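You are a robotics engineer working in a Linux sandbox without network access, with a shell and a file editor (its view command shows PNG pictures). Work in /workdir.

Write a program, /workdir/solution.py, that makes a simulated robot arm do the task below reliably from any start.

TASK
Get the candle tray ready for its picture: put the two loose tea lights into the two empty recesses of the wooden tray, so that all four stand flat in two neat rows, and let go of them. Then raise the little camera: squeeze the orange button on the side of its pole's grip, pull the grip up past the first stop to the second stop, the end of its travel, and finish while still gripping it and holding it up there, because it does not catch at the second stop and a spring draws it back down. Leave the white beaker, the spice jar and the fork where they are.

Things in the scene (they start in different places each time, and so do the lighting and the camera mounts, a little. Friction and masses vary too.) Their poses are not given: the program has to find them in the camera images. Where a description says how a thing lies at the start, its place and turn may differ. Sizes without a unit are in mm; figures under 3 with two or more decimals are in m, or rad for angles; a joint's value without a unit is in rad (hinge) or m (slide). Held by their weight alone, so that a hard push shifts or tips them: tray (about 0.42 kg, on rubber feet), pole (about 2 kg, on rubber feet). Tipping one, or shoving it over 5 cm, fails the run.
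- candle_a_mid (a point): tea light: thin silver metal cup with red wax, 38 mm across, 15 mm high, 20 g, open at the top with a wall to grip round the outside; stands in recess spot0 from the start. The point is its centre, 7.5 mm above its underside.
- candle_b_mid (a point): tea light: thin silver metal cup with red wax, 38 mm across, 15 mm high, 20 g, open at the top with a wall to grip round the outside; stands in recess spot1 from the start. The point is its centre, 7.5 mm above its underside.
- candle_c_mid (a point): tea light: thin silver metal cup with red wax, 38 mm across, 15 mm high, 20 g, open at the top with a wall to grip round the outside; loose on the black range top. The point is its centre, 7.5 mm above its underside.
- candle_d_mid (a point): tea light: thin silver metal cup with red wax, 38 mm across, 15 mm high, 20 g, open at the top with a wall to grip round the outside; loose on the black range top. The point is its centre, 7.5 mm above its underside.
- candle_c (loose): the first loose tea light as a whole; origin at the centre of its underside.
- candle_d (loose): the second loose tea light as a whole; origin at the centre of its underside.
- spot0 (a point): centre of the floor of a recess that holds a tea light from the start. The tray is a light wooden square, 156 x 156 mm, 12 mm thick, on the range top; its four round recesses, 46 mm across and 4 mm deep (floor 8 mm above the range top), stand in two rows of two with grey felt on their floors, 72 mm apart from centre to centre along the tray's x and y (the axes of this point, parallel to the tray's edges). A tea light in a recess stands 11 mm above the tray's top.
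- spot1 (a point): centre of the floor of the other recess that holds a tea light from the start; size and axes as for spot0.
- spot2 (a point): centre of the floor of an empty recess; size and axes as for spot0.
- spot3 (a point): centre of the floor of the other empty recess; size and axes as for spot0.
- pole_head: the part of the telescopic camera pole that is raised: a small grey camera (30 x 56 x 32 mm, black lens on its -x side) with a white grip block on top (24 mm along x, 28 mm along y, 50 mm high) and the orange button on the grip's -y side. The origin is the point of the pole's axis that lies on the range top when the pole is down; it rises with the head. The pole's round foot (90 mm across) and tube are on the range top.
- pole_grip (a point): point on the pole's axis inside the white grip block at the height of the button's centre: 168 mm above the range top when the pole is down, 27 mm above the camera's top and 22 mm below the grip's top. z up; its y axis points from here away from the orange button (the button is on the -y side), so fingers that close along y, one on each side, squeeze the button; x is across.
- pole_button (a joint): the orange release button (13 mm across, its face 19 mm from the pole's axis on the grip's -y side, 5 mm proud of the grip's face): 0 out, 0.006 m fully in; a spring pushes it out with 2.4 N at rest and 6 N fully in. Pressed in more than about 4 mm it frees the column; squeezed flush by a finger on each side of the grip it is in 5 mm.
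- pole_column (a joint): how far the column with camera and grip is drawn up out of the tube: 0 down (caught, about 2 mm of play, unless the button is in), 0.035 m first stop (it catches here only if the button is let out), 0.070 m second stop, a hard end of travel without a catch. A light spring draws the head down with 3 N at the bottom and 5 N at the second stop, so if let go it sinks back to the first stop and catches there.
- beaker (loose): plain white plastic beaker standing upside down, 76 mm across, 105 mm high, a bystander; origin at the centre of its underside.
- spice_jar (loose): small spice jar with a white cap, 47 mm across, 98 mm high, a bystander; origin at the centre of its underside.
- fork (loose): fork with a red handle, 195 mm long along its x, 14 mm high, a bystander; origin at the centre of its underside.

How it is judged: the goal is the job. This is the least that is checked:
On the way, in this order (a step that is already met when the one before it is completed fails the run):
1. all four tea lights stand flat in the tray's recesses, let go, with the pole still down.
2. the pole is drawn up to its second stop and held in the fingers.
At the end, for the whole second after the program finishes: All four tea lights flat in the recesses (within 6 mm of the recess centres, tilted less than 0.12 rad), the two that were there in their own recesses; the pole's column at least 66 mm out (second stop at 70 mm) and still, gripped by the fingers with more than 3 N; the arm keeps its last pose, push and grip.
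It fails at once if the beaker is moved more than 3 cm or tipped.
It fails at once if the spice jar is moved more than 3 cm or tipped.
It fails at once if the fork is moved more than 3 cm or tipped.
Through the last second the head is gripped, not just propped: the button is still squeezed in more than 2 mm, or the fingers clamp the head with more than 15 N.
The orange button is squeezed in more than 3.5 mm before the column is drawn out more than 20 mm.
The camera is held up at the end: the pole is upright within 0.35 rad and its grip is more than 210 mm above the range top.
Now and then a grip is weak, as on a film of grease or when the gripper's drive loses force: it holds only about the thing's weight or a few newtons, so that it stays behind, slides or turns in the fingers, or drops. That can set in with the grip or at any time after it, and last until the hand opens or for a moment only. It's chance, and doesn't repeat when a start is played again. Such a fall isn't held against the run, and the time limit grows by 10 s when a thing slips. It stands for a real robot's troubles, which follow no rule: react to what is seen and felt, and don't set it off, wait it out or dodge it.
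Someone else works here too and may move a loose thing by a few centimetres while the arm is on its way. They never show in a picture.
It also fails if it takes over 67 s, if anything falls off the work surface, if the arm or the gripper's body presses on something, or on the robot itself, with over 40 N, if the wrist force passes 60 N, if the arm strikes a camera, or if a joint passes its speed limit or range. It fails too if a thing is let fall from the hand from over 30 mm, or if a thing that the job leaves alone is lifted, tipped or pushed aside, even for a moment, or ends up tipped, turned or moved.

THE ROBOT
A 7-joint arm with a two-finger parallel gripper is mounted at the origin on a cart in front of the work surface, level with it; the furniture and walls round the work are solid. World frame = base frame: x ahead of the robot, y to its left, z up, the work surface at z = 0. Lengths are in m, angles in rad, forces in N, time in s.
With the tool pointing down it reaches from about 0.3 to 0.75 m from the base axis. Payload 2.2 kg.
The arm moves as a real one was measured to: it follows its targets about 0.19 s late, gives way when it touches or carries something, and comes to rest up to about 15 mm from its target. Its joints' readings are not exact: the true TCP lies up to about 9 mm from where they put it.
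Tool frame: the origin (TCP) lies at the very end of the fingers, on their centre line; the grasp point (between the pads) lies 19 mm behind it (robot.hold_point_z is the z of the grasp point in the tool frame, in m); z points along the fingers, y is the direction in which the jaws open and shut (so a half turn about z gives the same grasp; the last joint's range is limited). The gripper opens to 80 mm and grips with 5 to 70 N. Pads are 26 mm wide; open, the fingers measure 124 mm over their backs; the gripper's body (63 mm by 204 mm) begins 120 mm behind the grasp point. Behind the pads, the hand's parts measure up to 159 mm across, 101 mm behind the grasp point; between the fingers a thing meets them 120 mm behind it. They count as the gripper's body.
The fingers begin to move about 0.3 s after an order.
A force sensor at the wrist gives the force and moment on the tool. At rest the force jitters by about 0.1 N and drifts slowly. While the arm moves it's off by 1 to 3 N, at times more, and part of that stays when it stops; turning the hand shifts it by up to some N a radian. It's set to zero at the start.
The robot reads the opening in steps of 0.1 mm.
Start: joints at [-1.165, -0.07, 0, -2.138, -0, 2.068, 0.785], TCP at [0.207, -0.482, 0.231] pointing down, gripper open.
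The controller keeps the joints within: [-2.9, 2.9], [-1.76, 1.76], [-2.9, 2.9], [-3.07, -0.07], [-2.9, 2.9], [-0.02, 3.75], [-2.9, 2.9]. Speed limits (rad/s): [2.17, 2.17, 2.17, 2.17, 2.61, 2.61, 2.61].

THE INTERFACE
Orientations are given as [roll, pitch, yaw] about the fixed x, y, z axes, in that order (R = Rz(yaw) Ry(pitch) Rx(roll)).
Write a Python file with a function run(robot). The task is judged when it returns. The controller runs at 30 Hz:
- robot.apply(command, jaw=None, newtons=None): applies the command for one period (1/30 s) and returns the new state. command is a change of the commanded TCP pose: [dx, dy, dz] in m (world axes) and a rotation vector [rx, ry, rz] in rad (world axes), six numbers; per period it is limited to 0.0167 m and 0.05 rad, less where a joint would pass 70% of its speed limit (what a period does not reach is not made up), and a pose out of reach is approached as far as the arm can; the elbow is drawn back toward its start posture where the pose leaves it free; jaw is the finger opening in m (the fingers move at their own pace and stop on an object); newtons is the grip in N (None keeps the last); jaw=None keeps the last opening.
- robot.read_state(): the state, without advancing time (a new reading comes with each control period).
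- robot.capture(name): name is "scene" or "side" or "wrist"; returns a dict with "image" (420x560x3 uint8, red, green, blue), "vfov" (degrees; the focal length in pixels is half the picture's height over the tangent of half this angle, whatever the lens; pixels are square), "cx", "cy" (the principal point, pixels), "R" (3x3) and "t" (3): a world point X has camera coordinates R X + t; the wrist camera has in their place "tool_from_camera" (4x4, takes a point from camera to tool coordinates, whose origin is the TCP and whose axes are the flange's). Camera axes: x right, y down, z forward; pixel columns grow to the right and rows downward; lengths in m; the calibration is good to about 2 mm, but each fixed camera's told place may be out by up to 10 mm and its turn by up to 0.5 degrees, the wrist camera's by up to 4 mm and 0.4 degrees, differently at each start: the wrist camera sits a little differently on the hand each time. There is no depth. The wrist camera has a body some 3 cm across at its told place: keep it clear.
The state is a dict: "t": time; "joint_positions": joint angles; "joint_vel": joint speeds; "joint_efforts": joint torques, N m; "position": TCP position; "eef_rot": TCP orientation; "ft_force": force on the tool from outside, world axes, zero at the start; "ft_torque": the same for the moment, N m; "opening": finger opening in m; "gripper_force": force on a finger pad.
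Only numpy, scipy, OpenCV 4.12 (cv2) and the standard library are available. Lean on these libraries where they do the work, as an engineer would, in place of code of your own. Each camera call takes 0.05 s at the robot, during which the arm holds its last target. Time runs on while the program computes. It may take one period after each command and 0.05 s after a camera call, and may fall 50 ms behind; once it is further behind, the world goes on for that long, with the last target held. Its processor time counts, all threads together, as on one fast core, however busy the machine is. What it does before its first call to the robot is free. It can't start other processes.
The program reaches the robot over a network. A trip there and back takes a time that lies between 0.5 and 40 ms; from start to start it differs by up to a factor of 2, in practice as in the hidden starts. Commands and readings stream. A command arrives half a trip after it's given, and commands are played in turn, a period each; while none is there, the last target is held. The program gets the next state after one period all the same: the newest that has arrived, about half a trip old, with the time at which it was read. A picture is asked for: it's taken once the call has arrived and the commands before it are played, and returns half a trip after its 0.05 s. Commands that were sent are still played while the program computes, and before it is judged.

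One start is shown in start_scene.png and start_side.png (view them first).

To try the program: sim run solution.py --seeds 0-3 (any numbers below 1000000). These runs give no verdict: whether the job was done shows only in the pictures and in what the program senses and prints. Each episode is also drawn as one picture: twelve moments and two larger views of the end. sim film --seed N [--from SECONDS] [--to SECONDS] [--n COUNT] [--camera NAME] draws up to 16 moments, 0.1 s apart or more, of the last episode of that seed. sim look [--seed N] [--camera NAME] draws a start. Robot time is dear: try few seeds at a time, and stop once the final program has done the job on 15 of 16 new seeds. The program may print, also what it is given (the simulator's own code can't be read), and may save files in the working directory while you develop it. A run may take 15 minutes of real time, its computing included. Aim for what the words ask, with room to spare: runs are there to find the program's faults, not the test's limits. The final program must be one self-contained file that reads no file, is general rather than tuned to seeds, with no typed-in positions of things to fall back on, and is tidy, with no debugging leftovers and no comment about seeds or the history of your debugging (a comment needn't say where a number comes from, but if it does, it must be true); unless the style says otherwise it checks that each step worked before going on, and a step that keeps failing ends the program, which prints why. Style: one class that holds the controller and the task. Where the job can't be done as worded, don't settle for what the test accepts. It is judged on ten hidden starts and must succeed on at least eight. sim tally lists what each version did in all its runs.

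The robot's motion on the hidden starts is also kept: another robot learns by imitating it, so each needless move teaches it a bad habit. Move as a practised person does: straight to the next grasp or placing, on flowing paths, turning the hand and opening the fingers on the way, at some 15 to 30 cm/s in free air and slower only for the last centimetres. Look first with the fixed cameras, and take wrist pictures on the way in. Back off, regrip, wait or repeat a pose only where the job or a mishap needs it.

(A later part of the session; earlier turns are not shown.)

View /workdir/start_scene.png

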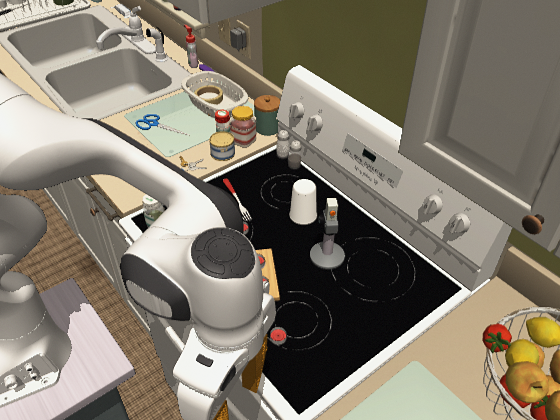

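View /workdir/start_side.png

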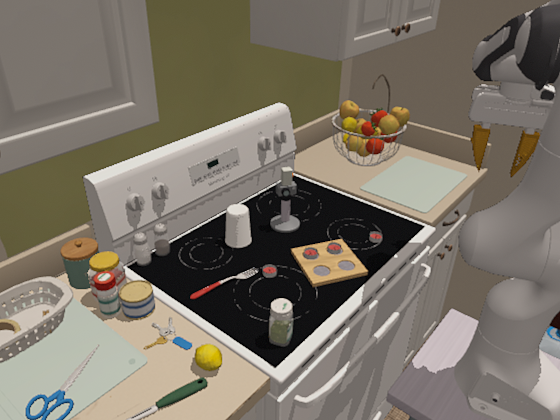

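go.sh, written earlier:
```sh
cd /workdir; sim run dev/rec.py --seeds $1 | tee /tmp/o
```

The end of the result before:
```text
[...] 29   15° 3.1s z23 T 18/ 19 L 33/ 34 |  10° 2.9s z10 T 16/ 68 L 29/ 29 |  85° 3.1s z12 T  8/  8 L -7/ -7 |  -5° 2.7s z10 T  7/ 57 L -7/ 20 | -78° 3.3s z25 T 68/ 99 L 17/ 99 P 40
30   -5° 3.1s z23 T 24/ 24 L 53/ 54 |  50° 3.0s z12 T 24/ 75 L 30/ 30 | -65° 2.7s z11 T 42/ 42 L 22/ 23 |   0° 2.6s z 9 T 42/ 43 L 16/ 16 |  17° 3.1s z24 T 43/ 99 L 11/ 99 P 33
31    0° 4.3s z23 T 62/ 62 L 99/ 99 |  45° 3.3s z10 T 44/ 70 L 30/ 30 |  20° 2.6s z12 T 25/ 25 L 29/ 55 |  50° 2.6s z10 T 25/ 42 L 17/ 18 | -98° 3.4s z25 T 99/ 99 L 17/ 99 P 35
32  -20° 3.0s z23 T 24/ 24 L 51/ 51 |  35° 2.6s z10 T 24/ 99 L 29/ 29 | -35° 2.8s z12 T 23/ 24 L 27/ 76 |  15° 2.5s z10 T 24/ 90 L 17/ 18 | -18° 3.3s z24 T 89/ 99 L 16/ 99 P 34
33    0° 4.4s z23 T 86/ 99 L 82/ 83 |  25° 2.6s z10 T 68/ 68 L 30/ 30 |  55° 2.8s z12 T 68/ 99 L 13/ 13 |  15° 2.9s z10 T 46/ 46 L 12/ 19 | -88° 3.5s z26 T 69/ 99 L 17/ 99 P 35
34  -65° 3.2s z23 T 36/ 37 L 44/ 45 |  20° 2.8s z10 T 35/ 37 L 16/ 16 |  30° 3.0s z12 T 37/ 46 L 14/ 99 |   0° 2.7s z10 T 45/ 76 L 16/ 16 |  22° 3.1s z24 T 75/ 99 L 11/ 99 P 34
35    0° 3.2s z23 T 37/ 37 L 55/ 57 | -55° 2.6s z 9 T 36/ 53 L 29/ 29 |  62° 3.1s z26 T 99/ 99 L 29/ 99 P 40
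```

```bash
cd /workdir; PYTHONPATH=$PYTHONPATH:dev python3 - <<'E'
import ed
from ed import *
rep("JAW_OPEN, JAW_RELEASE = 0.060, 0.052","CANDLE_JAW, POLE_JAW = 0.052, 0.058")
ed.s=ed.s.replace("JAW_RELEASE","CANDLE_JAW")
i=ed.s.index("    def raise_pole");ed.s=ed.s[:i].replace("JAW_OPEN","CANDLE_JAW")+ed.s[i:].replace("JAW_OPEN","POLE_JAW")
rep("tolerance=0.005, touch","tolerance=0.003, touch")
rep("""    "fork": [(x, 0, 0.013, 0.014) for x in np.linspace(-0.09, 0.09, 13)],""","""    "fork": [(x, 0, 0.013 if x > 0.04 else 0.008, 0.014) for x in np.linspace(-0.09, 0.087, 16)],""")
between("        obstacles[obstacles[:, 2] > TALL, 3]","\n    def plan_path",'''        tall = obstacles[:, 2] > TALL
        cost = (6 * np.exp(-self.clearance(poses, CANDLE_JAW, obstacles[~tall]) / 0.005)
                + 6 * np.exp(-self.clearance(poses, CANDLE_JAW, obstacles[tall]) / 0.010) + 0.5 * abs(yaws - yaw))
        return yaws[np.argmin(cost)]
''')
rep("def clearest_yaw(self, position, yaw, jaw, ignored):","def clearest_yaw(self, position, yaw, ignored):")
rep("yaw, CANDLE_JAW, [candle])","yaw, [candle])")
rep("self.ref[3], CANDLE_JAW, [self.tray])","self.ref[3], [self.tray])")
rep("gaps = self.clearance(poses[:, ::2], POLE_JAW, tall)","gaps = self.clearance(poses[:, ::2], jaw, tall)")
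rep("""            if np.linalg.norm(candle.pose[:2] - goal[:2]) > 0.008:
""","""            if np.linalg.norm(candle.pose[:2] - goal[:2]) > 0.008:
                self.align_map_at(candle)
""")
between("    def sighted","    def in_view",'''    def sighted(self, thing, pose):
        """Take a pose from the wrist camera; the first of the tray or pole also corrects the map."""
        if not thing.seen and thing.kind != "candle":
            self.shift_map(pose[:3] - thing.pose[:3])
        thing.pose, thing.seen = pose, True

    def shift_map(self, shift):
        self.map_shift += shift
        for thing in self.things:
            if not thing.seen:
                thing.pose[:3] += shift

    def align_map_at(self, candle):
        """A tea light is not where the map had it: a side picture tells whether it moved or the map is off."""
        shifts = [np.r_[(candle.pose - disc)[:2], 0] for disc in self.red_discs(self.fixed_view("side"))]
        shift = min(shifts, key=np.linalg.norm, default=np.ones(3))
        if np.linalg.norm(shift) < 0.03:
            self.shift_map(shift)

''')
rep("LOOK_AT = (0.20, 0.13, 0.085, 0.055, 0.032) ","LOOK_AT = (0.19, 0.115, 0.068, 0.036) ")
rep("0.03 + 1.6 * (arc[-1] - arc)","0.03 + 2.0 * (arc[-1] - arc)")
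save()
E
sed -i 's/T.ref\[3\],.06,\[c\])\],.06/T.ref[3],[c])],.052/; s/T.ref\[3\],.052,\[T.tray\]/T.ref[3],[T.tray]/; s/tolerance=.005/tolerance=.003/' dev/plan.py dev/loop.py
export OMP_NUM_THREADS=1 OPENBLAS_NUM_THREADS=1; python3 dev/plan.py; python3 dev/loop.py solution; sh dev/go.sh 5,15,29,35;  python3 dev/stat.py
```

```text
00  -10° 3.0s z23 T 39/ 41 L 47/ 49 |   5° 3.6s z19 T 36/ 55 L 15/ 15 | 105° 3.2s z11 T 33/ 33 L 14/ 73 |  -5° 2.6s z 9 T 33/ 50 L 15/ 16 |  82° 3.2s z26 T 60/ 99 L 11/ 99 P 35
01   65° 4.3s z23 T 72/ 99 L 21/ 21 |   0° 2.5s z 9 T 68/ 68 L 20/ 40 |   0° 2.5s z12 T 34/ 35 L 35/ 42 | -35° 2.6s z10 T 35/ 47 L 15/ 16 | -23° 2.8s z26 T 55/ 78 L 12/ 99 P 42
02    0° 4.0s z23 T 74/ 99 L 28/ 28 |   5° 2.6s z10 T 45/ 45 L 24/ 24 |   0° 2.8s z12 T 44/ 99 L 17/ 18 |   0° 2.9s z 9 T 39/ 39 L 17/ 18 |   2° 2.9s z26 T 46/ 94 L 16/ 99 P 39
03  -20° 2.8s z23 T 44/ 46 L 55/ 55 |   5° 3.2s z12 T 40/ 75 L 15/ 15 |   0° 2.5s z12 T 20/ 21 L 14/ 49 | -30° 2.7s z10 T 21/ 32 L 18/ 18 |  62° 2.9s z26 T 84/ 99 L 15/ 99 P 32
04  140° 3.9s z23 T 32/ 38 L 46/ 46 |   0° 2.7s z10 T 38/ 67 L 15/ 15 |  65° 2.6s z12 T 37/ 39 L 14/ 39 |  -5° 2.4s z10 T 38/ 99 L 17/ 17 |-183° 4.6s z24 T 99/ 99 L 15/ 99 P 31
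05    0° 2.7s z23 T 48/ 49 L 74/ 74 |   0° 2.6s z10 T 47/ 69 L 36/ 36 |  35° 2.7s z12 T 68/ 91 L 11/ 11 |  15° 2.4s z10 T 88/ 88 L 10/ 19 | -33° 2.8s z24 T 99/ 99 L 15/ 99 P 34
06    0° 3.0s z23 T 79/ 81 L 95/ 98 |   5° 3.3s z12 T 37/ 86 L 23/ 23 |  15° 2.6s z12 T 40/ 41 L 22/ 99 | -15° 2.6s z10 T 31/ 80 L 18/ 20 |   2° 3.1s z24 T 80/ 99 L 18/ 99 P 32
07  -30° 2.7s z23 T 40/ 41 L 49/ 51 |   0° 3.6s z19 T 33/ 69 L 14/ 15 |  25° 2.4s z12 T 58/ 60 L 13/ 25 |   0° 2.6s z 9 T 43/ 43 L 16/ 16 |  22° 2.9s z25 T 43/ 99 L 11/ 99 P 44
08    0° 3.0s z23 T 79/ 80 L 28/ 28 |   0° 2.2s z10 T 72/ 75 L 24/ 24 |  45° 2.7s z12 T 33/ 33 L 24/ 99 |   0° 2.4s z10 T 30/ 83 L 16/ 17 | -58° 3.0s z24 T 82/ 99 L 12/ 99 P 35
09    0° 4.0s z23 T 71/ 99 L 55/ 55 |   0° 2.3s z10 T 68/ 68 L 15/ 16 |   0° 2.4s z12 T 68/ 99 L 15/ 53 |   0° 2.6s z 9 T 38/ 40 L 15/ 15 |  37° 2.9s z25 T 39/ 88 L 10/ 99 P 44
10    0° 3.7s z23 T 94/ 99 L 64/ 69 |   0° 2.3s z10 T 94/ 94 L 15/ 15 |   0° 2.7s z12 T 93/ 99 L 14/ 18 |   0° 2.9s z10 T 38/ 39 L 14/ 15 |  17° 2.9s z27 T 43/ 43 L 10/ 99 P 35
11    0° 4.0s z23 T 99/ 99 L 25/ 25 | -20° 2.3s z10 T 99/ 99 L 17/ 17 |   5° 2.5s z12 T 99/ 99 L 17/ 29 |  -5° 2.6s z10 T 43/ 43 L 17/ 17 |  17° 2.9s z24 T 43/ 99 L 15/ 99 P 36
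12  -35° 3.0s z23 T 49/ 50 L 62/ 63 |   5° 3.0s z10 T 41/ 82 L 15/ 15 |   5° 2.3s z12 T 81/ 95 L 14/ 89 |   0° 2.1s z10 T 84/ 84 L 14/ 14 |  42° 3.1s z24 T 84/ 99 L  9/ 99 P 34
13    0° 4.3s z23 T 80/ 99 L 25/ 25 |  30° 2.4s z 9 T 68/ 68 L 25/ 25 |  10° 2.5s z12 T 68/ 99 L 17/ 17 | -10° 2.6s z10 T 33/ 33 L 16/ 19 |  17° 2.8s z26 T 69/ 74 L 15/ 99 P 33
14    0° 4.1s z23 T 73/ 99 L 52/ 52 |   0° 2.5s z 9 T 46/ 46 L 16/ 16 |   0° 2.8s z12 T 45/ 91 L 15/ 54 |   0° 2.9s z10 T 43/ 43 L 16/ 16 |  -3° 2.9s z24 T 43/ 99 L 11/ 99 P 36
15    0° 3.0s z23 T 30/ 31 L 56/ 56 |   5° 2.6s z10 T 30/ 96 L 23/ 23 |  -8° 2.9s z24 T 74/ 74 L 21/ 99 P 35
16    0° 4.2s z23 T 88/ 99 L 18/ 19 |   0° 2.3s z10 T 99/ 99 L 17/ 26 |  30° 2.4s z12 T 99/ 99 L  8/  8 |   0° 2.5s z10 T 93/ 94 L  7/ 15 |   7° 2.9s z24 T 40/ 40 L 11/ 99 P 36
17   35° 2.9s z23 T 41/ 41 L 39/ 40 |   5° 2.2s z10 T 40/ 51 L 26/ 26 | -15° 3.1s z15 T 17/ 17 L 25/ 99 |   0° 2.8s z12 T 14/ 99 L 16/ 18 | -18° 2.9s z24 T 99/ 99 L 15/ 99 P 34
18  180° 4.4s z23 T 23/ 23 L 31/ 31 |  10° 2.6s z10 T 23/ 99 L 25/ 25 |   0° 2.5s z12 T 42/ 42 L 25/ 99 |   0° 2.2s z10 T 42/ 56 L 17/ 18 |-163° 4.4s z26 T 55/ 99 L 15/ 99 P 46
19  -45° 2.6s z23 T 38/ 39 L 46/ 47 |  15° 3.1s z12 T 38/ 73 L 17/ 17 |  20° 2.9s z12 T 42/ 42 L 17/ 96 |  -5° 2.7s z10 T 35/ 99 L 17/ 18 |  22° 3.0s z24 T 99/ 99 L 16/ 99 P 35
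20    0° 3.7s z23 T 68/ 99 L 52/ 52 |  -5° 2.4s z10 T 50/ 50 L 15/ 15 | 115° 3.4s z12 T 50/ 99 L 13/ 14 |  10° 2.7s z 9 T 47/ 48 L 13/ 19 | -93° 3.2s z25 T 51/ 86 L 16/ 99 P 37
21    0° 2.7s z23 T 86/ 91 L 93/ 96 |   0° 3.4s z10 T 35/ 82 L 28/ 28 |   0° 2.3s z12 T 46/ 46 L 28/ 95 |  -5° 2.2s z10 T 41/ 42 L 17/ 17 |  52° 2.9s z25 T 97/ 99 L 15/ 99 P 42
22   -5° 2.8s z23 T 41/ 42 L 67/ 68 |   0° 3.1s z10 T 31/ 69 L 15/ 16 |   0° 2.2s z12 T 42/ 42 L 15/ 63 |  40° 2.4s z10 T 32/ 32 L 20/ 21 |   2° 2.8s z26 T 70/ 99 L 19/ 99 P 32
23    0° 4.3s z23 T 80/ 99 L 37/ 37 |  10° 2.7s z 9 T 63/ 64 L 15/ 15 | -25° 2.8s z12 T 64/ 99 L 14/ 15 | -20° 2.9s z10 T 42/ 42 L 15/ 18 |  42° 2.8s z26 T 43/ 90 L 16/ 99 P 40
24  -55° 2.9s z23 T 45/ 46 L 56/ 56 |  15° 2.7s z10 T 33/ 99 L 16/ 16 |  45° 3.2s z20 T 29/ 32 L 15/ 69 |   0° 2.9s z16 T 28/ 91 L 19/ 19 |  -8° 3.1s z24 T 91/ 99 L 17/ 99 P 35
25  -70° 2.8s z23 T 43/ 44 L 53/ 53 |  20° 2.8s z12 T 43/ 60 L 15/ 15 | 135° 3.6s z12 T 59/ 88 L 12/ 13 |   0° 2.1s z10 T 68/ 68 L 12/ 20 | -88° 3.2s z24 T 68/ 99 L 18/ 99 P 35
26  -40° 3.0s z23 T 38/ 39 L 50/ 51 |  10° 2.4s z10 T 39/ 93 L 15/ 16 |  10° 2.5s z12 T 42/ 42 L 14/ 46 |   0° 2.6s z 9 T 42/ 50 L 16/ 16 |  57° 2.9s z25 T 95/ 99 L 11/ 99 P 45
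27   25° 3.0s z23 T 24/ 24 L 47/ 47 |   0° 2.5s z10 T 24/ 65 L 35/ 35 | 150° 3.9s z12 T 33/ 34 L 34/ 53 |   0° 2.5s z10 T 33/ 33 L 20/ 21 |-138° 3.9s z24 T 29/ 99 L 19/ 99 P 32
28  170° 4.3s z23 T 26/ 27 L 27/ 27 |   5° 2.3s z10 T 26/ 99 L 23/ 23 |   0° 2.6s z12 T 99/ 99 L 23/ 54 |   0° 2.3s z10 T 83/ 83 L 19/ 19 |-138° 4.0s z26 T 83/ 99 L 15/ 99 P 33
29   15° 2.9s z23 T 18/ 19 L 35/ 35 |   0° 2.7s z10 T 16/ 68 L 23/ 23 | 100° 3.1s z12 T  2/  2 L -4/ -3 |  -5° 2.5s z10 T  1/ 62 L -4/ 17 | -83° 3.1s z25 T 62/ 99 L 15/ 99 P 42
30  -10° 2.9s z23 T 25/ 26 L 51/ 52 |   0° 2.8s z10 T 26/ 81 L 16/ 16 |   0° 2.3s z12 T 47/ 48 L 15/ 18 |   0° 2.4s z 9 T 43/ 43 L 16/ 16 |   7° 2.9s z24 T 43/ 99 L 11/ 99 P 35
31    0° 4.0s z23 T 62/ 62 L 99/ 99 |  -5° 3.0s z10 T 44/ 69 L 15/ 15 | -20° 2.4s z12 T 29/ 29 L 14/ 55 |  45° 2.3s z10 T 28/ 31 L 17/ 17 |  -3° 2.8s z26 T 99/ 99 L 13/ 99 P 30
32  -15° 2.8s z23 T 24/ 24 L 55/ 55 |  10° 2.4s z10 T 24/ 99 L 18/ 18 | -15° 2.6s z12 T 22/ 24 L 18/ 78 |  15° 2.3s z10 T 24/ 89 L 17/ 18 | -18° 3.1s z24 T 89/ 99 L 15/ 99 P 32
33    0° 4.1s z23 T 87/ 99 L 86/ 86 |  15° 2.4s z10 T 68/ 68 L 25/ 25 |  60° 2.7s z12 T 68/ 99 L 15/ 15 |  20° 2.7s z10 T 46/ 46 L 13/ 18 | -88° 3.3s z26 T 69/ 99 L 16/ 99 P 35
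34  -65° 3.0s z23 T 37/ 37 L 45/ 45 |  20° 2.6s z10 T 34/ 37 L 16/ 16 |  30° 2.8s z12 T 37/ 46 L 16/ 99 |   0° 2.5s z10 T 45/ 75 L 16/ 16 |  22° 2.9s z24 T 75/ 99 L 11/ 99 P 34
35    0° 3.0s z23 T 36/ 37 L 55/ 57 |   0° 2.2s z10 T 36/ 65 L 15/ 16 |   7° 2.9s z26 T 99/ 99 L 11/ 99 P 35
solution
   insert, max-after, final, z-under, z-final, time, lift-dev, cmd-jerk, fail
   rms [1.02 1.22 0.63 0.52 0.43 2.75 1.52 0.77 0.  ] 
   max [2.21 2.28 1.92 1.45 0.88 4.5  4.56 1.03 0.  ]
seed 5: ran (23.48 s, 0.32 s of it while the program computed)
  peaks (forces smoothed over 0.04 s; joint_speed as a share of its limit): {'wrist_N': 11.61, 'joint_speed': 0.42}
  printed:
    Done: four tea lights in the tray, camera held at the second stop.
    key fbf67cda t 22.1667
seed 15: ran (23.56 s, 0.28 s of it while the program computed)
  peaks (forces smoothed over 0.04 s; joint_speed as a share of its limit): {'wrist_N': 12.99, 'joint_speed': 0.51}
  printed:
    Trying again: the tea light is not flat in its recess
    Done: four tea lights in the tray, camera held at the second stop.
    key 6a50a42a t 22.2333
seed 29: ran (25.61 s, 0.33 s of it while the program computed)
  peaks (forces smoothed over 0.04 s; joint_speed as a share of its limit): {'wrist_N': 11.97, 'joint_speed': 0.46}
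  printed:
    Trying again: the tea light slipped out of the fingers
    Done: four tea lights in the tray, camera held at the second stop.
    key b3d117bd t 24.2833
seed 35: ran (20.92 s, 0.32 s of it while the program computed)
  peaks (forces smoothed over 0.04 s; joint_speed as a share of its limit): {'wrist_N': 12.97, 'joint_speed': 0.53}; upsets: ['candle_c was moved 22 mm at 5.6 s']
  printed:
    Done: four tea lights in the tray, camera held at the second stop.
    key 53023012 t 19.6
seed 5 drawn, picture: /workdir/pics/film_51_5.png
seed 15 drawn, picture: /workdir/pics/film_51_15.png
seed 29 drawn, picture: /workdir/pics/film_51_29.png
seed 35 drawn, picture: /workdir/pics/film_51_35.png
4 run
== seed 5 fbf67cda T 22.2
 pick   4.5s len 0.58 top 0.23 yaw  -67>  73>  73 seen ++++   stall 0.10 lift-dev  0.0 miss [ 0.2 -0.  -0. ] bias r-0.5 t-0.4 z 0.1 Fz  0.0 z [3.8 3.5] wax [] drift 5 
 place  2.7s len 0.40 top 0.10 yaw   73>  73>  73 seen ++++   stall 0.10 lift-dev  0.5 miss [0.8 0.7 0. ] bias r-0.5 t-0.3 z 0.2 Fz  0.6 z [3.9 3.7] wax [4.9 4.1] drift 3 
      seated off 2.1 mm
 pick   2.6s len 0.28 top 0.12 yaw   73> 138> 138 seen ++++   stall 0.13 lift-dev  1.1 miss [0.5 0.5 0.5] bias r-0.4 t 0.0 z 0.3 Fz  0.9 z [3.6 2.9] wax [] drift 2 
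 place  2.4s len 0.31 top 0.10 yaw  138> 133> 133 seen ++++   stall 0.13 lift-dev  0.6 miss [1.4 1.8 0.3] bias r 0.4 t 0.8 z 0.5 Fz  0.2 z [4.6 3.8] wax [7.1 6. ] drift 7 
      seated off 2.0 mm
 pole   4.7s len 0.54 top 0.24 yaw  133> -50> -56 seen -+++   stall 0.13 lift-dev  1.3 miss [ 1.  -0.7  0.7] bias r-0.3 t 1.4 z 0.5 Fz  0.9 z [3.8 3.5] wax [] drift 1 
      pull 2.1s width 26.1 rise 70.5 slide 7.5 end 10.4 max 13.2 Fxy [ 1.6 -0.8] [ 0.9 -0.5] 
== seed 15 6a50a42a T 22.2
 pick   3.7s len 0.49 top 0.23 yaw  -67> -67> -67 seen -+++   stall 0.10 lift-dev  0.0 miss [0.4 0.2 0.3] bias r 0.5 t-0.7 z-0.2 Fz  1.0 z [1.9 2.9] wax [] drift 1 
 place  2.6s len 0.36 top 0.09 yaw  -67> -62> -62 seen -+++   stall 0.10 lift-dev  0.7 miss [ 0.7 -0.4  0.2] bias r 0.5 t-0.7 z 0.2 Fz  3.6 z [2.5 2.8] wax [4.2 2.8] drift 2 
      seated off 0.8 mm
 pick   2.8s len 0.37 top 0.12 yaw  -62> -72> -72 seen -+++   stall 0.13 lift-dev  1.0 miss [0.2 1.  0.5] bias r 0.8 t-0.4 z 0.1 Fz  0.8 z [2.5 1.9] wax [] drift 2 
 place  2.3s len 0.27 top 0.10 yaw  -72> -72> -72 seen -+++   stall 0.13 lift-dev  0.9 miss [ 0.4  2.4 -0.1] bias r 1.0 t 1.1 z 0.4 Fz  1.2 z [3.1 2.4] wax [5.9 5.4] drift 2 
 pick   0.2s len 0.00 top 0.02 yaw  -72> -72> -72 seen +      stall 0.03 lift-dev  0.0 miss [-1.5  0.7  0.8] bias r 1.1 t 1.9 z 0.4 Fz -0.1 z [12.4] wax [15.] drift 0 
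 place  0.2s len 0.00 top 0.02 yaw  -72> -72> -72 seen +      stall 0.03 lift-dev  0.0 miss [-0.8  1.1 -0. ] bias r 0.7 t 2.4 z 0.7 Fz  0.4 z [4.3] wax [-2.3] drift 0 
      seated off 0.6 mm
 pole   3.4s len 0.49 top 0.27 yaw  -72> -70> -70 seen -+++   stall 0.17 lift-dev  0.3 miss [ 0.5 -0.7  0.6] bias r 0.4 t 2.3 z 0.4 Fz  1.2 z [6.4 3.8] wax [] drift 1 
      pull 2.1s width 26.1 rise 70.7 slide 8.4 end 12.5 max 14.7 Fxy [ 1.8 -0.2] [ 1.7 -0.3] 
== seed 29 b3d117bd T 24.3
 pick   3.5s len 0.45 top 0.23 yaw  -67> -52> -37 seen ++++   stall 0.13 lift-dev  0.0 miss [-0.1 -0.4  0.1] bias r 0.1 t-0.5 z-0.0 Fz  1.2 z [3.1 2.2] wax [] drift 1 
 place  3.0s len 0.46 top 0.11 yaw  -37> -37> -37 seen +-++   stall 0.10 lift-dev  1.1 miss [1.4 0.7 0.2] bias r-0.2 t-0.8 z 0.1 Fz  1.2 z [3.5 3.1] wax [ 1.3 -0.4] drift 3 
      seated off 2.1 mm
 pick   2.9s len 0.29 top 0.12 yaw  -37>  48>  48 seen -+++   stall 0.13 lift-dev  1.3 miss [0.6 0.7 0.7] bias r-0.2 t-0.0 z 0.0 Fz  1.1 z [2.  1.9] wax [] drift 0 
 pick   0.5s len 0.33 top 0.10 yaw   48>  43>  48 seen        stall 0.00 lift-dev  1.2 miss [-2.6  1.6 -5.5] bias r 0.1 t 0.2 z 0.3 Fz  2.9 z [] wax [] drift -1 the tea light slipped out of the fingers
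 pick   1.9s len 0.16 top 0.12 yaw   48>  43>  43 seen +++    stall 0.17 lift-dev  6.3 miss [0.7 0.2 1.1] bias r-0.4 t 0.8 z-0.1 Fz  0.2 z [1.5 2.2] wax [] drift 1 
 place  2.5s len 0.32 top 0.10 yaw   43>  43>  43 seen ++++   stall 0.13 lift-dev  1.0 miss [0.5 0.8 0.2] bias r-0.5 t 1.1 z 0.3 Fz  2.7 z [1.5 2.9] wax [4.2 1.7] drift 3 
      seated off 1.4 mm
 pole   3.5s len 0.45 top 0.26 yaw   43> -40> -73 seen -+++   stall 0.17 lift-dev  0.3 miss [ 0.9 -0.2 -0. ] bias r-0.4 t 0.9 z 0.5 Fz  0.4 z [5.2 3.2] wax [] drift 3 
      pull 2.1s width 26.1 rise 70.5 slide 7.9 end 10.5 max 12.2 Fxy [ 2.2 -0.6] [ 1.4 -0.6] 
== seed 35 53023012 T 19.6
 pick   3.5s len 0.48 top 0.23 yaw  -67> -67> -67 seen ++++   stall 0.13 lift-dev  0.0 miss [0.8 0.  0.5] bias r 0.3 t-0.7 z 0.2 Fz  1.0 z [4.6 4. ] wax [] drift 3 
 place  2.3s len 0.25 top 0.09 yaw  -67> -67> -67 seen -+-+   stall 0.10 lift-dev  0.9 miss [-0.4 -0.1 -1.7] bias r 0.9 t-0.9 z 0.3 Fz 10.8 z [0.4 2.4] wax [ 1.4 -0.8] drift 1 
      seated off 0.6 mm
 pick   2.8s len 0.42 top 0.11 yaw  -67> -67> -67 seen ++++   stall 0.13 lift-dev  0.7 miss [0.7 1.1 0.4] bias r 1.1 t-0.8 z 0.4 Fz  1.6 z [2.9 3.3] wax [] drift 3 
 place  2.5s len 0.34 top 0.10 yaw  -67> -67> -67 seen -+++   stall 0.13 lift-dev  0.3 miss [ 0.5  0.4 -0.1] bias r 1.1 t 1.0 z 0.8 Fz  0.1 z [4.9 4.9] wax [3.  1.7] drift 1 
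      seated off 0.8 mm
 pole   3.0s len 0.46 top 0.24 yaw  -67> -60> -66 seen -+++   stall 0.13 lift-dev  1.2 miss [ 0.4  0.4 -0. ] bias r 0.6 t 2.1 z 0.6 Fz -0.1 z [5.2 4.7] wax [] drift 1 
      pull 2.1s width 26.3 rise 70.7 slide 7.9 end 12.3 max 12.5 Fxy [ 1.7 -0.1] [ 1.4 -0.8]
```

```bash
cd /workdir && wc -l solution.py && sed -n 1,480p solution.py
```

```bash
cd /workdir && sed -n 481,1200p solution.py
```

```bash
cd /workdir && cat dev/rec.py dev/go.sh dev/show.py dev/stat.py dev/ed.py; ls dev pics | head -100; sim tally
```

```text
1008 solution.py
"""Put the two loose tea lights into the tray, then raise the camera pole and hold it up.

The fixed cameras give a rough map of the range top. On the way in to each grasp or
placing, wrist pictures refine the goal in the frame of the arm's own readings, so that
the errors of those readings cancel. A pose is [x, y, z, yaw]; the tool points down.
Lengths are in m, angles in rad, forces in N.
"""
from types import SimpleNamespace

import cv2
import numpy as np
from scipy.interpolate import BSpline
from scipy.spatial.transform import Rotation

# Arm and hand
DT = 1 / 30
LAG = 0.21                  # from giving a command to reading it back as reached
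PICTURE_AGE = 0.05          # a picture is this much older than the reading after it
CRUISE, ACCEL, TURN_RATE = 0.28, 0.7, 1.2
TURN_RANGE = (-1.8, 2.6)    # hand yaw less arm azimuth that the last joint allows, with room
REACH = (0.33, 0.75)
PAD_HALF = 0.013
OVERHEAD = 0.235            # fingertips above everything on the range top
TALL = 0.06                 # things lower than this are always passed over
CANDLE_JAW, POLE_JAW = 0.052, 0.058
LOOK_AT = (0.19, 0.115, 0.068, 0.036)     # distances from the goal for wrist pictures
ATTEMPTS = 4
SLACK = {"wrist": 0.005, "side": 0.012, "scene": 0.03}     # how far a camera may be out against the map

# The arm's links (a, d, twist in quarter turns), and its servo as fitted to recorded motion
LINKS = [(0, 0.333, 0), (0, 0, -1), (0, 0.316, 1), (0.0825, 0, 1), (-0.0825, 0.384, -1), (0, 0, 1), (0.088, 0, 1)]
FLANGE, TOOL = 0.107, 0.312     # from the last joint
JOINT_SPRING, FLANGE_SPRING = np.diag([29, 29, 76, 30, 45, 23, 11.5]), np.diag([370] * 3 + [16.5] * 3)
JOINT_DAMPER, FLANGE_DAMPER = np.diag([4.9, 6.2, 5.6, 5.8, 2.9, 2.1, 1.1]), np.diag([30] * 3 + [2.2] * 3)
JOINT_FRICTION = np.array([0.56, 0.97, 1.0, 0.75, 1.2, 0.63, 0.38])
SAG_FORCE, ELBOW_RETURN = 1.4, 0.9

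# Tea lights and tray
CANDLE_R, CANDLE_H = 0.019, 0.015
RIM_R, WAX_R, WAX_Z, CUP_R = 0.01825, 0.01745, 0.0065, 0.0185   # as they measure in wrist pictures
CANDLE_GRASP_Z = 0.0055     # fingertips above the underside, so that they clear the tray
CANDLE_GRIP = 15.0
CANDLE_FELT = (0.031, 0.040)    # opening read on a tea light
TRAY_HALF, TRAY_TOP, RECESS_FLOOR, FELT_R = 0.078, 0.012, 0.008, 0.021
RECESSES = 0.036 * np.array([[1, 1, 0], [-1, 1, 0], [-1, -1, 0], [1, -1, 0]]) + [0, 0, RECESS_FLOOR]
SEATED_WITHIN = 0.0037      # any further off centre and it may be resting on the recess's rim

# Pole
FOOT_R, CAMERA_TOP, BUTTON_Z, GRIP_TOP = 0.045, 0.141, 0.168, 0.190
GRIP_FELT = (0.0245, 0.0278)    # opening read on the grip with the button flush; the pads give a little
FIRST_STOP, SECOND_STOP = 0.035, 0.070
POLE_GRASP_Z = 0.151        # fingertips: pads over the button and clear of the camera
POLE_GRIP = 40.0
STOP_PRESS = 2.5            # pull against the second stop, beyond what the spring takes
PULL_LIMIT = 16.0           # more than this would lift the whole pole

# What each thing takes up, as upright cylinders: x, y, radius, top
SOLIDS = {
    "candle": [(0, 0, CANDLE_R, CANDLE_H)],
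    "tray": [(x, y, 0.022, TRAY_TOP) for x in np.linspace(-0.06, 0.06, 5) for y in np.linspace(-0.06, 0.06, 5)],
    "pole": [(0, 0, FOOT_R, 0.012), (0, 0, 0.034, CAMERA_TOP), (0, 0, 0.021, GRIP_TOP)],
    "beaker": [(0, 0, 0.038, 0.105)],
    "jar": [(0, 0, 0.024, 0.098)],
    "fork": [(x, 0, 0.013 if x > 0.04 else 0.008, 0.014) for x in np.linspace(-0.09, 0.087, 16)],
}

LINEAR_LIGHT = ((np.arange(256) / 255) ** 2.2).astype(np.float32)
# Colour features; wax and wood have a second term for overexposed pixels.
# Those named "... edge" work in linear light, where blur does not shift an edge.
FEATURES = {
    "wax": lambda r, g, b: np.clip(np.maximum(4.5 * (r - g - abs(g - b)) / (r + g + 60) - 0.5,
                                              (r > 250) * (g - b < 35) * (r - g - 12) / 15), 0, 1),
    "wood": lambda r, g, b: np.clip(np.maximum(np.minimum(10 * (g - b) / (g + b + 60) - 0.6, (g - 50) / 25),
                                               (g > 235) * (g - b - 15) / 25), 0, 1),
    "white": lambda r, g, b: np.clip((np.minimum(g, b) - 110) / 50, 0, 1),
    "orange": lambda r, g, b: np.clip((np.minimum(r - g, 2 * (g - b)) - 40) / 40, 0, 1),
    "finger": lambda r, g, b: (r - b) / (r + b + 10),
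    "grey": lambda r, g, b: (r + g + b) / 3,
    "cup edge": lambda r, g, b: (g + b) / 2,
    "wood edge": lambda r, g, b: g - b,
    "finger edge": lambda r, g, b: -b,
}


class CandleTrayTask:
    """The arm's controller, its vision and the task."""

    def __init__(self, robot):
        self.robot = robot
        self.state = robot.read_state()
        self.readings = [self.state]
        self.jaw, self.grip = 0.080, CANDLE_GRIP
        self.sent_position = np.array(self.state["position"], float)
        self.sent_rotation = Rotation.from_euler("xyz", self.state["eef_rot"])
        self.ref = np.r_[self.sent_position, self.state["eef_rot"][2]]
        self.history = [np.r_[self.state["t"], self.ref]]
        self.bias = np.zeros(6)         # added to the reference to cancel sag and friction
        self.miss = np.zeros(6)         # where the arm should be by now, less where it is
        self.pace = 0.0                 # the reference's recent speed
        self.twist = np.zeros(6)        # the reference's speed, smoothed
        self.drag = np.zeros(7)         # share of each joint's friction that is being pushed against
        self.camera_shift = np.zeros(3)
        self.map_shift = np.zeros(3)    # from the side camera's world to that of the arm's readings
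        self.things = []
        self.tray = self.pole = self.range_top = self.side_camera = None
        self.seated = {}                # recess number -> the tea light in it
        self.pole_lift = 0.0

    # ------------------------------------------------------------------ task

    def run(self):
        try:
            self.survey()
            self.fill_tray()
            self.raise_pole()
            print("Done: four tea lights in the tray, camera held at the second stop.")
        except RuntimeError as reason:
            print("Stopped:", reason)

    def fill_tray(self):
        failures, last_trouble = 0, None
        while len(self.seated) < len(RECESSES):
            if not self.loose_candles():
                self.search_for_candles()
                continue
            candle, recess = self.next_job()
            trouble = self.pick(candle) or self.place(candle, recess)
            if trouble:
                failures += 1
                if failures > ATTEMPTS:
                    raise RuntimeError(f"the tea lights keep failing; last time {trouble}")
                print("Trying again:", trouble)
                self.search_for_candles(lowest=0.12 if trouble == last_trouble else 0.0)
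            last_trouble = trouble

    def loose_candles(self):
        return [t for t in self.things if t.kind == "candle" and not any(t is s for s in self.seated.values())]

    def recess_position(self, recess):
        return self.placed(self.tray.pose, RECESSES)[recess]

    def next_job(self):
        """The tea light and recess that begin the shortest round through the rest of the job."""
        def shortest(here, candles, recesses):
            if not candles or not recesses:
                return np.linalg.norm(here - self.pole.pose[:2]), None
            rounds = []
            for candle in candles:
                for recess in recesses:
                    spot = self.recess_position(recess)[:2]
                    rest, _ = shortest(spot, [c for c in candles if c is not candle], recesses - {recess})
                    legs = np.linalg.norm([candle.pose[:2] - here, candle.pose[:2] - spot], axis=1)
                    rounds.append((legs.sum() + rest, (candle, recess)))
            return min(rounds, key=lambda r: r[0])
        return shortest(self.ref[:2], self.loose_candles(), set(range(len(RECESSES))) - set(self.seated))[1]

    def pick(self, candle):
        """Grasp a tea light. Returns what went wrong, or None."""
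        def grasp_pose(yaw):
            position = candle.pose[:3] + [0, 0, CANDLE_GRASP_Z]
            return np.r_[position, self.clearest_yaw(position, yaw, [candle])]

        def look(view, goal):
            if not self.tray.seen:
                self.track_tray(view)
            if not self.pole.seen:
                self.track_pole(view)
            if not self.track_candle(view, candle):
                return None
            if self.candles_missing():
                self.add_candles(view)
            if np.linalg.norm(candle.pose[:2] - goal[:2]) > 0.008:
                self.align_map_at(candle)
                return grasp_pose(goal[3])
            return np.r_[candle.pose[:3] + [0, 0, CANDLE_GRASP_Z], goal[3]]

        trouble = self.approach(grasp_pose(self.ref[3]), look, CANDLE_JAW, above=0.13, guard=0.025,
                                tolerance=0.003, touch=(0.005, 0.004))
        if not trouble:
            if self.candles_missing():
                self.add_candles(self.fixed_view("scene"))
            width = self.close_hand(CANDLE_GRIP)
            if CANDLE_FELT[0] < width < CANDLE_FELT[1]:
                return None
            trouble = f"the fingers closed to {width * 1000:.0f} mm"
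            self.open_hand(CANDLE_JAW)
        return f"no grasp of the tea light: {trouble}"

    def place(self, candle, recess):
        """Carry the held tea light to a recess and let go. Returns what went wrong, or None."""
        self.forget(candle)
        hang = np.array([0, 0, self.state["position"][2] - candle.pose[2]])     # its underside in the tool frame

        def release_position(yaw):
            return self.recess_position(recess) - self.downward(yaw).apply(hang)

        def look(view, goal):
            nonlocal recess
            held = self.held_candle(view, hang)
            if held is not None:
                hang[:] = held
            self.blank_out(view, hang + np.vstack([self.ring(0.02, 0), self.ring(0.02, -CANDLE_H)]))
            if not self.track_tray(view):
                return None
            if self.candles_missing(in_hand=1):
                self.add_candles(view)
            if recess in self.seated:
                recess = min(set(range(len(RECESSES))) - set(self.seated))
            return np.r_[release_position(goal[3]), goal[3]]

        def holding():
            return self.state["opening"] > CANDLE_FELT[0] - 0.005

        yaw = self.clearest_yaw(release_position(0), self.ref[3], [self.tray])
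        trouble = self.approach(np.r_[release_position(yaw), yaw], look, self.jaw, above=0.09,
                                guard=0.012, tolerance=0.002, touch=(0.02, 0), holding=holding)
        if trouble:
            if holding():
                raise RuntimeError(f"cannot set the tea light down: {trouble}")
            self.jaw = CANDLE_JAW
            return trouble
        self.open_hand(CANDLE_JAW)
        candle.pose[:3] = self.recess_position(recess)
        view = self.wrist_view()
        self.track_tray(view)
        if not self.track_candle(view, candle):
            return "the tea light is not where it was let go"
        self.things.append(candle)
        return None if self.note_if_seated(candle) else "the tea light is not flat in its recess"

    def nearest_recess(self, pose):
        gaps = np.linalg.norm(self.placed(self.tray.pose, RECESSES)[:, :2] - pose[:2], axis=1)
        return int(gaps.argmin()), gaps.min()

    def note_if_seated(self, candle, within=SEATED_WITHIN):
        recess, gap = self.nearest_recess(candle.pose)
        if gap < within:
            self.seated[recess] = candle
            candle.pose[:3] = self.recess_position(recess)
        return gap < within

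    def forget(self, thing):
        self.things = [t for t in self.things if t is not thing]

    def search_for_candles(self, lowest=0.0):
        """Find the loose tea lights afresh: from here, from higher up, then behind the tall things."""
        here = max(self.ref[2], lowest)
        vantages = [np.r_[self.ref[:2], z] for z in [here] + [z for z in (0.12, OVERHEAD) if z > here + 0.01]]
        for thing in self.things[::-1]:
            if thing.kind in ("jar", "pole"):
                behind = (thing.pose[:3] - self.side_camera)[:2]
                vantages.append(np.r_[thing.pose[:2] + 0.09 * behind / np.linalg.norm(behind), OVERHEAD])
        for vantage in vantages:
            if vantage[2] == OVERHEAD and self.loose_candles():
                return
            self.move_straight(np.r_[vantage, np.clip(self.ref[3], -1.3, 1.3) if vantage[2] == OVERHEAD else self.ref[3]])
            for candle in self.loose_candles():
                self.forget(candle)
            view = self.wrist_view()
            self.track_tray(view)
            self.add_candles(view)
            for name in ("side", "scene"):
                if self.candles_missing():
                    self.add_candles(self.fixed_view(name))
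            if not self.candles_missing():
                return
        if not self.loose_candles():
            raise RuntimeError("no camera shows another upright tea light")

    def candles_missing(self, in_hand=0):
        return len(self.seated) + len(self.loose_candles()) + in_hand < len(RECESSES)

    def raise_pole(self):
        for _ in range(ATTEMPTS):
            trouble = self.grasp_pole() or self.pull_pole()
            if not trouble:
                return
            print("Trying again:", trouble)
            self.let_go_of_pole()
        raise RuntimeError(f"the pole keeps failing; last time {trouble}")

    def grasp_pole(self):
        """Squeeze the grip's button flush. Returns what went wrong, or None."""
        def grasp_pose(yaw):
            position = self.pole.pose[:3] + [0, 0, POLE_GRASP_Z + self.pole_lift]
            turns = self.reachable_yaws(position, self.pole.pose[3] + np.pi * np.arange(-3, 4))
            return np.r_[position, turns[np.argmin(abs(turns - yaw))]]

        def look(view, goal):
            return grasp_pose(goal[3]) if self.track_pole(view) else None

        trouble = self.approach(grasp_pose(self.ref[3]), look, POLE_JAW, above=0.11, guard=0.055,
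                                tolerance=0.004, touch=(0.004, 0.004), straight=0.05)
        if trouble:
            return f"no grasp of the pole: {trouble}"
        width = self.close_hand(POLE_GRIP)
        if not GRIP_FELT[0] < width < GRIP_FELT[1]:
            return f"the button is not flush: the fingers closed to {width * 1000:.1f} mm"
        return None

    def pull_pole(self):
        """Draw the head up until the second stop is felt, and hold it there. Returns what went wrong, or None."""
        stop_z = self.state["position"][2] + SECOND_STOP - self.pole_lift
        rest, width = self.force(8)[2], self.state["opening"]
        ref, speed, held = self.ref.copy(), 0.0, 0.0
        heights, loads = [ref[2]] * 9, []
        for _ in range(int(5 / DT)):
            load = rest - self.force(4)[2]
            left = stop_z - self.state["position"][2]
            if abs(self.state["opening"] - width) > 0.0015 or left < -0.010:
                return "the grip slid in the fingers"
            if load > PULL_LIMIT:
                return "the column does not come free"
            if left > 0.003 or not loads:
                loads.append(load)
            press = load - np.median(loads[-12:])
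            at_stop = left < 0.004 and press > STOP_PRESS / 2 and self.state["gripper_force"] > POLE_GRIP / 2
            held = held + DT if at_stop else 0.0
            if held > 0.5:
                return None
            if at_stop:
                speed = 0.003 * (STOP_PRESS - press)
            else:
                unplayed = ref[2] - heights[-9]
                speed = min(speed + ACCEL * DT, np.clip(5 * (left - unplayed), 0.018, 0.12))
            ref[2] += speed * DT
            heights.append(ref[2])
            self.tick(ref, adapt=(1, 1, 0, 1, 1, 1))
        return "the column did not come up to the second stop"

    def let_go_of_pole(self):
        """Set the head down if it is still in the fingers, open, and see at which stop it rests."""
        ref = self.ref.copy()
        while (GRIP_FELT[0] < self.state["opening"] < GRIP_FELT[1] and self.force(3)[2] < -2.0
               and ref[2] > self.pole.pose[2] + POLE_GRASP_Z):
            ref[2] -= 0.08 * DT
            self.tick(ref, adapt=(1, 1, 0, 1, 1, 1))
        self.ref[2] = self.state["position"][2]
        self.open_hand(POLE_JAW)
        self.pause(0.2)
        view = self.wrist_view()
        self.pole_lift = max((0.0, FIRST_STOP), key=lambda lift: self.match_pole_head(
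            view, self.pole.pose + [0, 0, lift, 0], 0.003, [self.pole.pose[3]])[1])

    # ------------------------------------------------------------------ controller

    @staticmethod
    def downward(yaw):
        return Rotation.from_euler("xyz", [np.pi, 0, yaw])

    @staticmethod
    def jacobians(joints):
        """The Jacobians of the flange and of the TCP."""
        frame, axes, origins = np.eye(4), [], []
        for (a, d, twist), angle in zip(LINKS, joints):
            ct, st, c, s = 1 - abs(twist), twist, np.cos(angle), np.sin(angle)
            frame = frame @ [[c, -s, 0, a], [s * ct, c * ct, -st, -st * d], [s * st, c * st, ct, ct * d], [0, 0, 0, 1]]
            axes.append(frame[:3, 2])
            origins.append(frame[:3, 3])
        return [np.c_[np.cross(axes, origins[-1] + length * axes[-1] - origins), axes].T for length in (FLANGE, TOOL)]

    def feed_forward(self, correction):
        """How far to lead the arm so that its soft servo overcomes friction and sag and lags evenly."""
        joints = self.state["joint_positions"]
        flange, tool = self.jacobians(joints)
        spring = JOINT_SPRING + flange.T @ FLANGE_SPRING @ flange
        damper = JOINT_DAMPER + flange.T @ FLANGE_DAMPER @ flange
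        inverse = np.linalg.pinv(tool)
        elbow = -ELBOW_RETURN * joints[2] * (np.eye(7) - inverse @ tool)[2]
        speeds = inverse @ self.twist
        self.drag += 0.33 * (np.tanh((speeds + elbow + inverse @ correction) / 0.007) - self.drag)
        torques = 0.85 * JOINT_FRICTION * self.drag + damper @ (speeds + elbow) + SAG_FORCE * flange[2]
        return tool @ np.linalg.solve(spring, torques) - 0.1 * self.twist

    def tick(self, ref, adapt=1):
        """Command one period toward the reference pose; `adapt` masks the axes whose miss is corrected."""
        change = (ref - self.ref) / DT
        self.twist += 0.6 * (np.r_[change[:3], 0, 0, change[3]] - self.twist)
        self.ref = np.array(ref, float)
        # In fast motion the miss is mostly lag, which passes by itself
        miss = self.miss * adapt / (1 + (self.pace / 0.08) ** 2)
        limit = np.repeat([0.015, 0.04], 3)
        self.bias = np.clip(self.bias + 0.8 * DT * miss, -limit, limit)
        lead = self.bias + 0.13 * miss + self.feed_forward(4.5 * miss)

        position = self.ref[:3] + lead[:3]
        rotation = Rotation.from_rotvec(lead[3:]) * self.downward(self.ref[3])
        step = np.r_[position - self.sent_position, (rotation * self.sent_rotation.inv()).as_rotvec()]
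        step /= max(1, np.linalg.norm(step[:3]) / 0.016, np.linalg.norm(step[3:]) / 0.048)
        self.sent_position = self.sent_position + step[:3]
        self.sent_rotation = Rotation.from_rotvec(step[3:]) * self.sent_rotation
        self.state = self.robot.apply(step, jaw=self.jaw, newtons=self.grip)

        self.readings = self.readings[-30:] + [self.state]
        self.history = self.history[-30:] + [np.r_[self.state["t"], self.ref]]
        history = np.array(self.history)
        due = self.interpolate(self.state["t"] - LAG, history[:, 0], history[:, 1:])
        reached = Rotation.from_euler("xyz", self.state["eef_rot"])
        self.miss = np.r_[due[:3] - self.state["position"], (self.downward(due[3]) * reached.inv()).as_rotvec()]
        self.pace = np.linalg.norm((self.ref - due) * [1, 1, 1, 0.2]) / LAG

    @staticmethod
    def interpolate(x, xs, rows):
        return np.array([np.interp(x, xs, column) for column in rows.T]).T

    def force(self, periods):
        return np.mean([s["ft_force"] for s in self.readings[-periods:]], axis=0)

    def pause(self, seconds):
        for _ in range(round(seconds / DT)):
            self.tick(self.ref)

    def close_hand(self, newtons):
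        """Close until the fingers stand still on something; returns the opening."""
        start = self.state["opening"]
        self.jaw, self.grip = 0.0, newtons
        for n in range(int(2 / DT)):
            self.tick(self.ref, adapt=n < 12)
            widths = [s["opening"] for s in self.readings[-4:]]
            if widths[-1] < start - 0.003 and np.ptp(widths) < 0.0004:
                break
        return self.state["opening"]

    def open_hand(self, width):
        self.jaw = width
        for _ in range(int(1.5 / DT)):
            self.tick(self.ref, adapt=0)
            if self.state["opening"] > width - 0.006:
                return
        raise RuntimeError("the fingers do not open")

    def move_straight(self, goal):
        """Go straight to a pose and let the arm catch up."""
        start = self.ref
        seconds = max(np.linalg.norm((goal - start)[:3]) / CRUISE, abs(goal[3] - start[3]) / TURN_RATE)
        periods = int(1.6 * seconds / DT) + 4
        for u in np.arange(1, periods + 1) / periods:
            self.tick(start + (goal - start) * u * u * (3 - 2 * u))
        self.pause(LAG)

    def approach(self, goal, look, jaw, above, guard, tolerance, touch, straight=0.03, holding=None):
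        """Flow along an arc that ends straight down on the goal. Returns what went wrong, or None.

        look(view, goal) gives a better goal from a wrist picture, or None if the thing is not in it.
        The hand stays `guard` above the goal until it has seen the thing and is within about
        `tolerance` of it sideways. A touch less than touch[0] above the goal counts as arrival;
        the hand then eases off by touch[1].
        """
        arc, path, speed_limit = self.plan_path(goal, jaw, above, straight, carrying=holding is not None)
        shift, shift_speed = np.zeros(4), np.zeros(4)
        along = speed = waited = 0.0
        next_look, looked, sighted, rest = LOOK_AT[0], 0.0, False, None
        while waited < (2.5 if sighted or holding else 0.8):
            if holding and not holding():
                return "the tea light slipped out of the fingers"
            if along > 0.03:
                self.jaw = jaw
            distance = np.linalg.norm(self.state["position"] - goal[:3])
            arrived_blind = not sighted and speed < 0.005 and waited > 0.2 and self.state["t"] > looked + 0.3
            if (distance < next_look and (along > arc[-1] / 3 or arc[-1] < 0.1)) or arrived_blind:
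                better = look(self.wrist_view(), goal)
                looked, sighted = self.state["t"], better is not None
                goal = better if sighted else goal
                distance = np.linalg.norm(self.state["position"] - goal[:3])
                next_look = max([d for d in LOOK_AT if d < distance - 0.005], default=0)

            shift_speed += DT * (49 * (goal - path[-1] - shift) - 14 * shift_speed)
            shift_speed[3] = np.clip(shift_speed[3], -TURN_RATE, TURN_RATE)
            shift += DT * shift_speed
            lacking = goal - path[-1] - shift
            error = np.linalg.norm(lacking[:2] + self.miss[:2]) + 0.03 * abs(lacking[3])
            stay_above = guard * np.clip(error / tolerance - 1, 0, 1) if sighted else guard + 0.015
            left = arc[-1] - along
            allowed = np.sqrt(2 * 0.3 * max(left - stay_above, 0))
            speed = min(speed + ACCEL * DT, np.interp(along, arc, speed_limit), allowed)
            along = min(along + speed * DT, arc[-1])
            waited += DT if speed < 0.005 else 0
            self.tick(self.interpolate(along, arc, path) + shift)

            height = self.state["position"][2] - goal[2]
```

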